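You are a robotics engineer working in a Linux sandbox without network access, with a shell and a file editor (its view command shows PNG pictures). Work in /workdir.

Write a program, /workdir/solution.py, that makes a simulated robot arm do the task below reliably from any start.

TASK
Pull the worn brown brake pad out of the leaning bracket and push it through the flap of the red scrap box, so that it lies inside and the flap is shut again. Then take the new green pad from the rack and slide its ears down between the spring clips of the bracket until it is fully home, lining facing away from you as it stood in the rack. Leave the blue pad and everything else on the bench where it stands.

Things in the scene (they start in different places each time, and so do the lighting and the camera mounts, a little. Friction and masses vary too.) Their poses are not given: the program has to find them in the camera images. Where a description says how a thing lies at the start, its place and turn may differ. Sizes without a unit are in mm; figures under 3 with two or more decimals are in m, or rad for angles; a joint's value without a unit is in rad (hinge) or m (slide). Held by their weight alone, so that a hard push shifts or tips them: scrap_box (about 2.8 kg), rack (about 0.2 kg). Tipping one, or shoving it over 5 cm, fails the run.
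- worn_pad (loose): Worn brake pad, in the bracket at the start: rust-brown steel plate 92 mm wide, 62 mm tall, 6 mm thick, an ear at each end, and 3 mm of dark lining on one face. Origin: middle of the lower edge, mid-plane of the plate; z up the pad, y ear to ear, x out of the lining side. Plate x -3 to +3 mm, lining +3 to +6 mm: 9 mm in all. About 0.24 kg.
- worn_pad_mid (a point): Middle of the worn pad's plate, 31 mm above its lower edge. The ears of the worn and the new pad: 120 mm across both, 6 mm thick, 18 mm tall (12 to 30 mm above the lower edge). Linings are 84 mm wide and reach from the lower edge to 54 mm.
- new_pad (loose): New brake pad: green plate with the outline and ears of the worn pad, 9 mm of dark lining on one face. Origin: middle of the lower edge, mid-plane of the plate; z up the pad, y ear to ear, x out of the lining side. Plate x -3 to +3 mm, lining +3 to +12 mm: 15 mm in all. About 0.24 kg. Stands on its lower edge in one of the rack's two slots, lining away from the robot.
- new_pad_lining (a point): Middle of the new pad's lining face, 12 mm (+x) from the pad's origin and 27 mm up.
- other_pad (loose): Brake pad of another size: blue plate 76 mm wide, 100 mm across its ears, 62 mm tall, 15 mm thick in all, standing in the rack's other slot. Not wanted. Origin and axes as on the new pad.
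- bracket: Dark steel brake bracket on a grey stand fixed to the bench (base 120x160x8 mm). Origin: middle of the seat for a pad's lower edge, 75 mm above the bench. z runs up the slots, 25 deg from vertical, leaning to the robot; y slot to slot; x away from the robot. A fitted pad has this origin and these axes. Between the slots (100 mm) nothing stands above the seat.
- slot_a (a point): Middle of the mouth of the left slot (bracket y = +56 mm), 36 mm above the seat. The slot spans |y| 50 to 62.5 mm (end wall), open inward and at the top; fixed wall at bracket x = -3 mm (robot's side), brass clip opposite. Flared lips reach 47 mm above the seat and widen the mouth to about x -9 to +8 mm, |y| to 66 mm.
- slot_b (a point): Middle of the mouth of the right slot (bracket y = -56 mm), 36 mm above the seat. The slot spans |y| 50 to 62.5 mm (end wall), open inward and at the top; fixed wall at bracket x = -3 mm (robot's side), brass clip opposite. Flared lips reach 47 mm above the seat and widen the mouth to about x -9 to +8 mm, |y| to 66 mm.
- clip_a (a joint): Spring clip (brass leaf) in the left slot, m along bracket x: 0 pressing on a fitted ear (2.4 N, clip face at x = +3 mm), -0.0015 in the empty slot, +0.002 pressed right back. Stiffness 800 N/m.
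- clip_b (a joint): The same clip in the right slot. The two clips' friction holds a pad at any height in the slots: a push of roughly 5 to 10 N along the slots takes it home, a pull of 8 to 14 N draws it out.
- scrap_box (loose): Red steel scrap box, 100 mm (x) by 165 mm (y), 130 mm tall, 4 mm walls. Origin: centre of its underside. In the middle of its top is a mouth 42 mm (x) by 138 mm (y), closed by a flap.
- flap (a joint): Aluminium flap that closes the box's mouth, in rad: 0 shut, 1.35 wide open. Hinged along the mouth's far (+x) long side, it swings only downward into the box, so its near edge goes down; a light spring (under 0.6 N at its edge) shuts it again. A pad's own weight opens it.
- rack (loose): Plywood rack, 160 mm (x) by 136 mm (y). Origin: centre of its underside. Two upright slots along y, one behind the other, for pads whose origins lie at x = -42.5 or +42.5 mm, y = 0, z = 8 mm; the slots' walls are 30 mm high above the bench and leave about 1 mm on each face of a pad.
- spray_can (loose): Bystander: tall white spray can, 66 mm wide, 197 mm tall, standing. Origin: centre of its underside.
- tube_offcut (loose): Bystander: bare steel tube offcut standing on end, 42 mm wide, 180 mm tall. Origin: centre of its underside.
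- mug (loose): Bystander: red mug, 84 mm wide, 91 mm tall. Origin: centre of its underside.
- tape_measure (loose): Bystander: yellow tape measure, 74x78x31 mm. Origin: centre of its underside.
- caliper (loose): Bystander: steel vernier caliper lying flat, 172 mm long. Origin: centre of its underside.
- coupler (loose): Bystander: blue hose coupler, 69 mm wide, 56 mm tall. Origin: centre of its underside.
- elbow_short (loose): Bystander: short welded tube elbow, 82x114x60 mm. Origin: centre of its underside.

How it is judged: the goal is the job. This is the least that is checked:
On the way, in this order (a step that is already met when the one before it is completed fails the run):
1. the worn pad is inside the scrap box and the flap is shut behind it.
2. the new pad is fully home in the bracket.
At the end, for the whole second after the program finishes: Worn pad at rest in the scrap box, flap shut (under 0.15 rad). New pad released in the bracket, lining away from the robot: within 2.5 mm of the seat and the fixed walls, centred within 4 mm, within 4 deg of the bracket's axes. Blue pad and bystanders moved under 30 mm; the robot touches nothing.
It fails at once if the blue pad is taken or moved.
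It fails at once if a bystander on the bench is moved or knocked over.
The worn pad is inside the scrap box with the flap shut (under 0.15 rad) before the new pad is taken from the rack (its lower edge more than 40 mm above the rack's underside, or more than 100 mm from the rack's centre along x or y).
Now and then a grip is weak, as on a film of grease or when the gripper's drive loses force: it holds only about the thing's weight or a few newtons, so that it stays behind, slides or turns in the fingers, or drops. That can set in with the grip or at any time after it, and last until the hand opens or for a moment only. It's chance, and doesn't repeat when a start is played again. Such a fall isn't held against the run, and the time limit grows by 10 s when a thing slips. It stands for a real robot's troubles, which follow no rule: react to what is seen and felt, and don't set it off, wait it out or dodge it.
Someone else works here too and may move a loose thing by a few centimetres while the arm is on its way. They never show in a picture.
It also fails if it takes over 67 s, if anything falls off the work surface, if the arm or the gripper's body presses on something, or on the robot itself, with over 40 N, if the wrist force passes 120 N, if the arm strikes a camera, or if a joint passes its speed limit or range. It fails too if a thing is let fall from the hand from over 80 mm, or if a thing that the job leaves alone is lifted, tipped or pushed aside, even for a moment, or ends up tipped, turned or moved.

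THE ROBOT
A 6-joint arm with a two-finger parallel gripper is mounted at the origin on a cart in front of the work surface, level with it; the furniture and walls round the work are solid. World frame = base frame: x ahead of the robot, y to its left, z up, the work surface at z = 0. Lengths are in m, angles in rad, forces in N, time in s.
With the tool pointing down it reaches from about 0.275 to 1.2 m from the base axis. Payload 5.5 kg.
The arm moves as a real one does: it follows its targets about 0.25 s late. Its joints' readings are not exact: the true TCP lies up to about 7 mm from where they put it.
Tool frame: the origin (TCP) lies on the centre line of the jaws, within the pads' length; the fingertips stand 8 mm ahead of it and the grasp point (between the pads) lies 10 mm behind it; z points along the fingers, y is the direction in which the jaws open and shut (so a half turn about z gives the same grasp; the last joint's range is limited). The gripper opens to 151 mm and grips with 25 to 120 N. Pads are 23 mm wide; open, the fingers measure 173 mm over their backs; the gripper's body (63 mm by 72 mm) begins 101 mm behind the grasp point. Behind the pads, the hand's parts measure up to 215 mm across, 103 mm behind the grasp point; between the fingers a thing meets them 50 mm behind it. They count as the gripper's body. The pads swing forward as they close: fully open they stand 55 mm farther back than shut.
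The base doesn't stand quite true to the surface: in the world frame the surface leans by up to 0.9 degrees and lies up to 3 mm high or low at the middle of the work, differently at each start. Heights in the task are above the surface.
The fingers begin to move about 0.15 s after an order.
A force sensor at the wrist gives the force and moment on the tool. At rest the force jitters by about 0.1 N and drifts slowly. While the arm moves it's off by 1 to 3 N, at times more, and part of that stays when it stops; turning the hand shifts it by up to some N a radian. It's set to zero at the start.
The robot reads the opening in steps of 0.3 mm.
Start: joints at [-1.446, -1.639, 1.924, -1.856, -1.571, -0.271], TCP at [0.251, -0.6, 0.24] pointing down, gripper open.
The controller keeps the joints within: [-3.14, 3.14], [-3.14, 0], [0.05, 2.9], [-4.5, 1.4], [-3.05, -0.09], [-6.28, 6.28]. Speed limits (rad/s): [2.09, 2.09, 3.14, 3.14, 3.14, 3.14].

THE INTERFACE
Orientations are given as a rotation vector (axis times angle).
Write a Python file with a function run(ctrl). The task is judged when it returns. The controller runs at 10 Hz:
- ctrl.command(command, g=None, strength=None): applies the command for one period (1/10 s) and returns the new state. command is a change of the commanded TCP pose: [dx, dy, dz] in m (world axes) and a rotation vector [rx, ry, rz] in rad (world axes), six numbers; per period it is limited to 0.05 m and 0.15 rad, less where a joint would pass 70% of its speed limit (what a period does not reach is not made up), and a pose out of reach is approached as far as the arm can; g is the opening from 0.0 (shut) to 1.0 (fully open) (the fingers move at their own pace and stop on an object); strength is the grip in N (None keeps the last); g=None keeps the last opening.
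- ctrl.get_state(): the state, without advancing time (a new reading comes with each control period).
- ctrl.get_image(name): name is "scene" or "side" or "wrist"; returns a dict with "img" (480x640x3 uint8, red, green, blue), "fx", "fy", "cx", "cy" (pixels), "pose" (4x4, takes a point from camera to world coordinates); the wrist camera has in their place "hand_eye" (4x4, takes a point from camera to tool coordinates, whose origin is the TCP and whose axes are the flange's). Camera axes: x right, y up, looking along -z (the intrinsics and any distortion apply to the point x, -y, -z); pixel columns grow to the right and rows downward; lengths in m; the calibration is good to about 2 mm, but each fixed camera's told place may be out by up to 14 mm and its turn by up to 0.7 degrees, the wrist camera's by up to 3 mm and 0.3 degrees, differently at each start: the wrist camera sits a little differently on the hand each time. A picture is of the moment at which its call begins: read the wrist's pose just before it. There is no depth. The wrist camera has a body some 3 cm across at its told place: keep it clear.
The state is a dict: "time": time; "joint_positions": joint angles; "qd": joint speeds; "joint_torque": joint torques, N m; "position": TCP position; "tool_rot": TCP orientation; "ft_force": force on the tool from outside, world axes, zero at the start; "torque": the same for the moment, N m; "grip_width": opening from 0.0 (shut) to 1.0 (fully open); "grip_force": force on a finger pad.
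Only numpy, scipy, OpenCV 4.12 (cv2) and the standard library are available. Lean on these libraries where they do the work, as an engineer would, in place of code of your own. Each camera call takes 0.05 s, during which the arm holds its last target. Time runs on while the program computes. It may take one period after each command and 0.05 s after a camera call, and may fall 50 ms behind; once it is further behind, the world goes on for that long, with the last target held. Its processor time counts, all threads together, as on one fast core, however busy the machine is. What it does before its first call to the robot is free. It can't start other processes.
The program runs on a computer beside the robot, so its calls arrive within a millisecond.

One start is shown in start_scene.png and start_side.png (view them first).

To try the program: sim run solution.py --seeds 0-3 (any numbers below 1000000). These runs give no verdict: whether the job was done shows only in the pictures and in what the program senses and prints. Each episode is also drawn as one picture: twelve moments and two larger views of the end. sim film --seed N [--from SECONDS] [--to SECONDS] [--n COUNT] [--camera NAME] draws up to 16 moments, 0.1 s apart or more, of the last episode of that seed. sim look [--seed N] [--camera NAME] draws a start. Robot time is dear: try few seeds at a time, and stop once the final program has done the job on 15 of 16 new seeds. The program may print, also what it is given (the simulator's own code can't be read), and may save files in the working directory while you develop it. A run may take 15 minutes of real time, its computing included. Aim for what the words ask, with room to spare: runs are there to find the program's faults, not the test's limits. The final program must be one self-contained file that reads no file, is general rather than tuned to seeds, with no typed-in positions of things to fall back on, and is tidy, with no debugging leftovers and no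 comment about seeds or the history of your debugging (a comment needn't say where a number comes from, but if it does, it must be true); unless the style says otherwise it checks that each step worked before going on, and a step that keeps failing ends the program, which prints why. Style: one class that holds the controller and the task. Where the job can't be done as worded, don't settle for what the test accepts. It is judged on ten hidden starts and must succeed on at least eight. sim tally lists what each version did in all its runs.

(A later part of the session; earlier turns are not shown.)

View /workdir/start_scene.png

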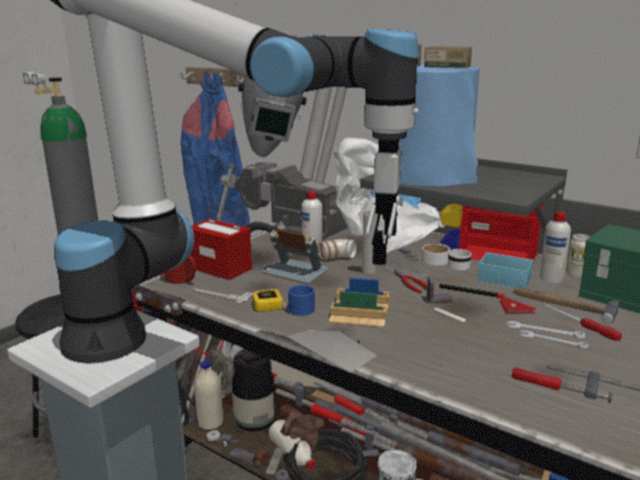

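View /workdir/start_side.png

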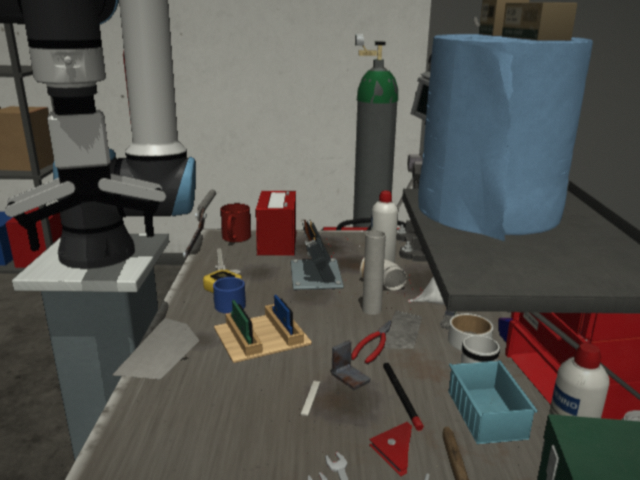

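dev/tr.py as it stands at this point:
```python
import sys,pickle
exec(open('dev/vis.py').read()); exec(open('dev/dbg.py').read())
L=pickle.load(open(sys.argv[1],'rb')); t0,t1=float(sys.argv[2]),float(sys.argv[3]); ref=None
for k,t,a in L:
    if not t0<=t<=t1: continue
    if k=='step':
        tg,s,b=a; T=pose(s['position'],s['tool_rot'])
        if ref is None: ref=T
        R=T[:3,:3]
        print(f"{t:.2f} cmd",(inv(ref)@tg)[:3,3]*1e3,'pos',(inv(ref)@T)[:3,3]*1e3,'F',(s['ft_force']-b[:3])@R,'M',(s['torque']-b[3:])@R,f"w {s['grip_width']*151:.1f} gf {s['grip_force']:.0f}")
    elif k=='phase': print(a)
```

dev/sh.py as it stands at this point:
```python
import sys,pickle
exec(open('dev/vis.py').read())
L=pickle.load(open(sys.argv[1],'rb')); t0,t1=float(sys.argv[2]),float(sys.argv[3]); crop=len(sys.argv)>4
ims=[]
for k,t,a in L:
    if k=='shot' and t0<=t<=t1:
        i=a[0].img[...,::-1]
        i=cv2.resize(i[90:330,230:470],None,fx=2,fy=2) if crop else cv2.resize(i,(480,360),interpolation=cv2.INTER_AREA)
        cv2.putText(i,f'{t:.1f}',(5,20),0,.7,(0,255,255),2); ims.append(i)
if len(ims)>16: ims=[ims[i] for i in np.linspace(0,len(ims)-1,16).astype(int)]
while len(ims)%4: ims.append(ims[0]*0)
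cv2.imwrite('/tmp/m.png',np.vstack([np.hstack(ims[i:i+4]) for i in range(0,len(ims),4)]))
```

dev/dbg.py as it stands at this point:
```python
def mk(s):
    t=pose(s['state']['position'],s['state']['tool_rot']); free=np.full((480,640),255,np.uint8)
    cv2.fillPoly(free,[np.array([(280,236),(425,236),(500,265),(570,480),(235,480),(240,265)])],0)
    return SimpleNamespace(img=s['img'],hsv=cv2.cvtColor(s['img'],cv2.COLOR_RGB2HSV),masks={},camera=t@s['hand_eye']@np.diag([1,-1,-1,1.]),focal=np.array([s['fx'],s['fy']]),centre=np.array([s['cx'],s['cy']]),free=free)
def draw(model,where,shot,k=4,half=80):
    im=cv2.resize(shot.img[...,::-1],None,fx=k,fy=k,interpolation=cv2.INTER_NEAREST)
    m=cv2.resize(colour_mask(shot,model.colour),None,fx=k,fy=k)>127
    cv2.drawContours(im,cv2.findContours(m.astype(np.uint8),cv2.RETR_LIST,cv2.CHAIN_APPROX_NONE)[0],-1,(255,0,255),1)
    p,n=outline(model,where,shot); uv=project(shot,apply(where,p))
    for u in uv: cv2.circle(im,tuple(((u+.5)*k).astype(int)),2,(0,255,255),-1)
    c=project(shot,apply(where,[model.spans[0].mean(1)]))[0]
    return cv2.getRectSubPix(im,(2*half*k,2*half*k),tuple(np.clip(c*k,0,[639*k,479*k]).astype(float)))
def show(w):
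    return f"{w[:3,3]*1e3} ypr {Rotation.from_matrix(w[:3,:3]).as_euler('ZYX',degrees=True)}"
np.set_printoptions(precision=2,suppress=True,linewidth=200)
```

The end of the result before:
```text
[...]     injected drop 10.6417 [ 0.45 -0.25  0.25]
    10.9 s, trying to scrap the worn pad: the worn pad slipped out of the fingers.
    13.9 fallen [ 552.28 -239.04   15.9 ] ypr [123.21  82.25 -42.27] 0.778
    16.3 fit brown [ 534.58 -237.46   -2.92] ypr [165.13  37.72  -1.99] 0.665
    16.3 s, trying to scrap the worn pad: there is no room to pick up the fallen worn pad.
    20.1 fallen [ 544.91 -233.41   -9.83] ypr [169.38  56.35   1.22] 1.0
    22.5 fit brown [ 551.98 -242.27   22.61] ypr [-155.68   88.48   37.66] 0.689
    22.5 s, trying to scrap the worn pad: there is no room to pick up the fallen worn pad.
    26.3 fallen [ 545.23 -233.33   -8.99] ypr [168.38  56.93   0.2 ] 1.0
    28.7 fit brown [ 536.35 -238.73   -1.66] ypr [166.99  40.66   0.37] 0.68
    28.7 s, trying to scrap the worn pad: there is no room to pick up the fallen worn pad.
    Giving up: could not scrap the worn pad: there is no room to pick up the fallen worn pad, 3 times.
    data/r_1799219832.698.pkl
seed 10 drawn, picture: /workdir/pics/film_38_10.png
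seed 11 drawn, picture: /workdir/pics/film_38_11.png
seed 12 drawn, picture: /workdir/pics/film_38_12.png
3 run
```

```bash
cd /workdir; python3 dev/tr.py data/r_1799219832.735.pkl 17.8 20 | cut -c1-120; python3 dev/tr.py data/r_1799219832.896.pkl 15 16 | cut -c1-120; sim film --seed 10 --from 16.5 --to 19.1 --n 8 --camera side;sim film --seed 11 --from 14.5 --to 16 --n 8 --camera side
cat > dev/fits2.py <<'E'
import sys,pickle
exec(open('dev/src.py').read()); exec(open('dev/dbg.py').read())
ims=[]
for f in sys.argv[2:]:
  L=pickle.load(open(f,'rb'))
  for k,t,a in L:
    if k=='fit' and a[0]!='red' and t>float(sys.argv[1]) and a[1] is not None:
        col,w,sh,shots,M=a
        s=shots[-1]; i=draw(M,w,s,2,120); cv2.putText(i,f'{t:.1f} {sh:.2f}',(5,20),0,.7,(0,255,255),2); ims.append(i)
while len(ims)%4: ims.append(ims[0]*0)
cv2.imwrite('/tmp/m.png',np.vstack([np.hstack(ims[i:i+4]) for i in range(0,len(ims),4)]))
E
python3 dev/fits2.py 11 data/r_1799219832.*; ls -t pics | head -2
```

View /tmp/m.png

```text
17.84 cmd [-4.11  1.84 20.89] pos [ 0. -0.  0.] F [ 1.03 -0.1  -0.21] M [-0.06 -0.65 -0.01] w 102.0 gf 0
17.94 cmd [-6.15  2.4  29.59] pos [-2.14  0.48  8.65] F [ 0.54  1.07 -0.75] M [-0.08 -0.75 -0.01] w 102.0 gf 0
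18.04 cmd [-8.2   2.97 38.3 ] pos [-4.31  0.89 17.33] F [ 0.86  0.33 -0.32] M [-0.09 -0.86 -0.01] w 102.0 gf 0
18.14 cmd [-10.24   3.53  47.01] pos [-6.48  1.33 26.01] F [ 0.47  0.75 -0.32] M [-0.1  -0.93 -0.01] w 102.0 gf 0
18.24 cmd [-12.29   4.1   55.71] pos [-8.66  1.72 34.69] F [-0.2   1.01 -0.31] M [-0.09 -1.02 -0.02] w 102.0 gf 0
18.34 cmd [-14.34   4.66  64.42] pos [-10.87   2.1   43.37] F [ 0.2   0.21 -0.33] M [-0.13 -1.14 -0.02] w 102.0 gf 0
18.44 cmd [-16.38   5.22  73.13] pos [-13.11   2.43  52.08] F [-0.43 -0.44 -0.61] M [-0.13 -1.22 -0.02] w 102.0 gf 0
18.54 cmd [-18.43   5.79  81.84] pos [-15.35   2.75  60.78] F [-0.54  0.9   0.  ] M [-0.13 -1.3  -0.02] w 102.0 gf 0
18.64 cmd [-20.48   6.35  90.54] pos [-17.65   3.08  69.52] F [-1.19  0.71  0.77] M [-0.17 -1.4  -0.01] w 102.0 gf 0
18.74 cmd [-22.52   6.91  99.25] pos [-19.99   3.4   78.29] F [-0.12 -0.49  1.08] M [-0.16 -1.49 -0.02] w 102.0 gf 0
18.84 cmd [-24.57   7.48 107.96] pos [-22.42   3.79  87.11] F [-0.45  0.11  1.41] M [-0.18 -1.58 -0.01] w 102.0 gf 0
18.94 cmd [-26.62   8.04 116.66] pos [-24.98   4.26  95.92] F [-0.07  0.48 -0.78] M [-0.19 -1.66 -0.  ] w 102.0 gf 0
18.94 cmd [-26.62   8.04 116.66] pos [-24.98   4.26  95.92] F [-0.07  0.48 -0.78] M [-0.19 -1.66 -0.  ] w 102.0 gf 0
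15.04 cmd [-0.98 -6.17  4.51] pos [0. 0. 0.] F [ 0.05 -0.84  0.74] M [ 0.08 -0.04 -0.  ] w 41.9 gf 0
15.14 cmd [-0.98 -6.17  4.51] pos [-0.48 -3.16  2.38] F [-0.25 -0.63 -0.49] M [ 0.04 -0.03 -0.01] w 41.9 gf 0
15.24 cmd [-0.98 -6.17  4.51] pos [-0.74 -4.71  3.51] F [-0.22  0.24  0.54] M [ 0.02 -0.03  0.01] w 41.9 gf 0
15.39 cmd [-0.23 -6.37 16.92] pos [-0.93 -5.71  4.54] F [ 0.04  0.49 -0.43] M [-0.02  0.01 -0.01] w 41.9 gf 0
15.49 cmd [ 1.26 -6.77 41.75] pos [-0.83 -6.16  8.84] F [ 0.66  0.11 -1.26] M [-0.02  0.03  0.01] w 48.3 gf 0
15.59 cmd [ 3.5  -7.36 78.99] pos [-0.31 -6.67 20.95] F [-0.01 -0.05 -2.3 ] M [-0.04  0.    0.  ] w 64.3 gf 0
15.69 cmd [  5.74  -7.96 116.22] pos [ 0.65 -7.36 42.73] F [-0.15 -0.66 -2.04] M [-0.   -0.14 -0.  ] w 80.5 gf 0
15.79 cmd [  7.98  -8.55 153.46] pos [ 2.08 -8.1  71.98] F [ 0.56 -1.24 -2.29] M [ 0.02 -0.33  0.  ] w 96.4 gf 0
15.89 cmd [  9.47  -8.95 178.29] pos [  2.37 -10.62 101.9 ] F [  58.67   47.77 -234.56] M [-4.9  23.04  3.78] w 102.2 gf
15.89 cmd [  9.47  -8.95 178.29] pos [  2.37 -10.62 101.9 ] F [  58.67   47.77 -234.56] M [-4.9  23.04  3.78] w 102.2 gf
picture: /workdir/pics/part_0_10.png
picture: /workdir/pics/part_1_11.png
part_1_11.png
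part_0_10.png
Traceback (most recent call last):
  File "/workdir/dev/fits2.py", line 9, in <module>
    s=shots[-1]; i=draw(M,w,s,2,120); cv2.putText(i,f'{t:.1f} {sh:.2f}',(5,20),0,.7,(0,255,255),2); ims.append(i)
                   ~~~~^^^^^^^^^^^^^
  File "<string>", line 9, in draw
  File "<string>", line 29, in apply
ValueError: matmul: Input operand 1 has a mismatch in its core dimension 0, with gufunc signature (n?,k),(k,m?)->(n?,m?) (size 3 is different from 124)
```

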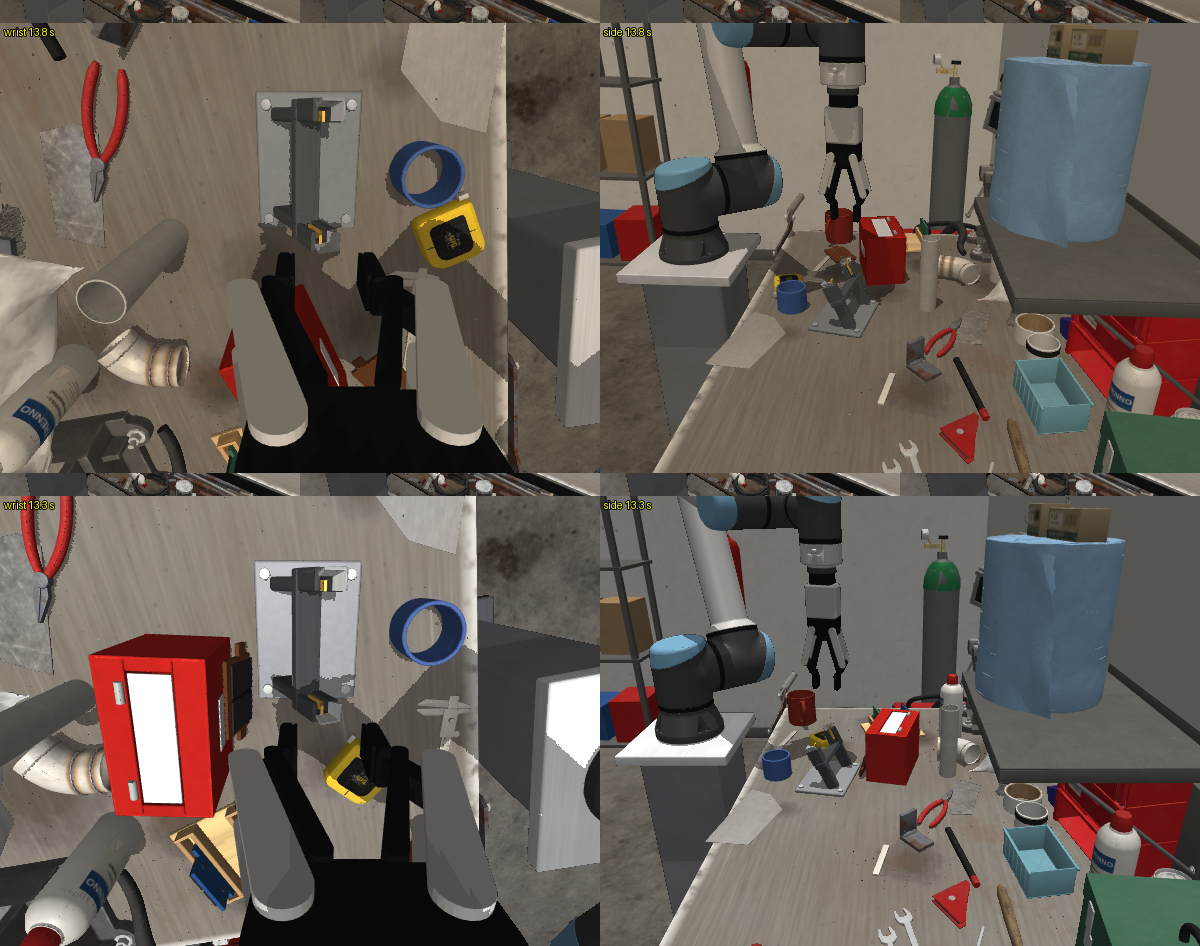

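```bash
cd /workdir; sed -i 's/uv=project(shot,apply(where,p))/uv=project(shot,apply(where,model.points[p]))/' dev/dbg.py; python3 dev/fits2.py 11 data/r_1799219832.*
```

View /tmp/m.png

View /workdir/pics/part_0_10.png

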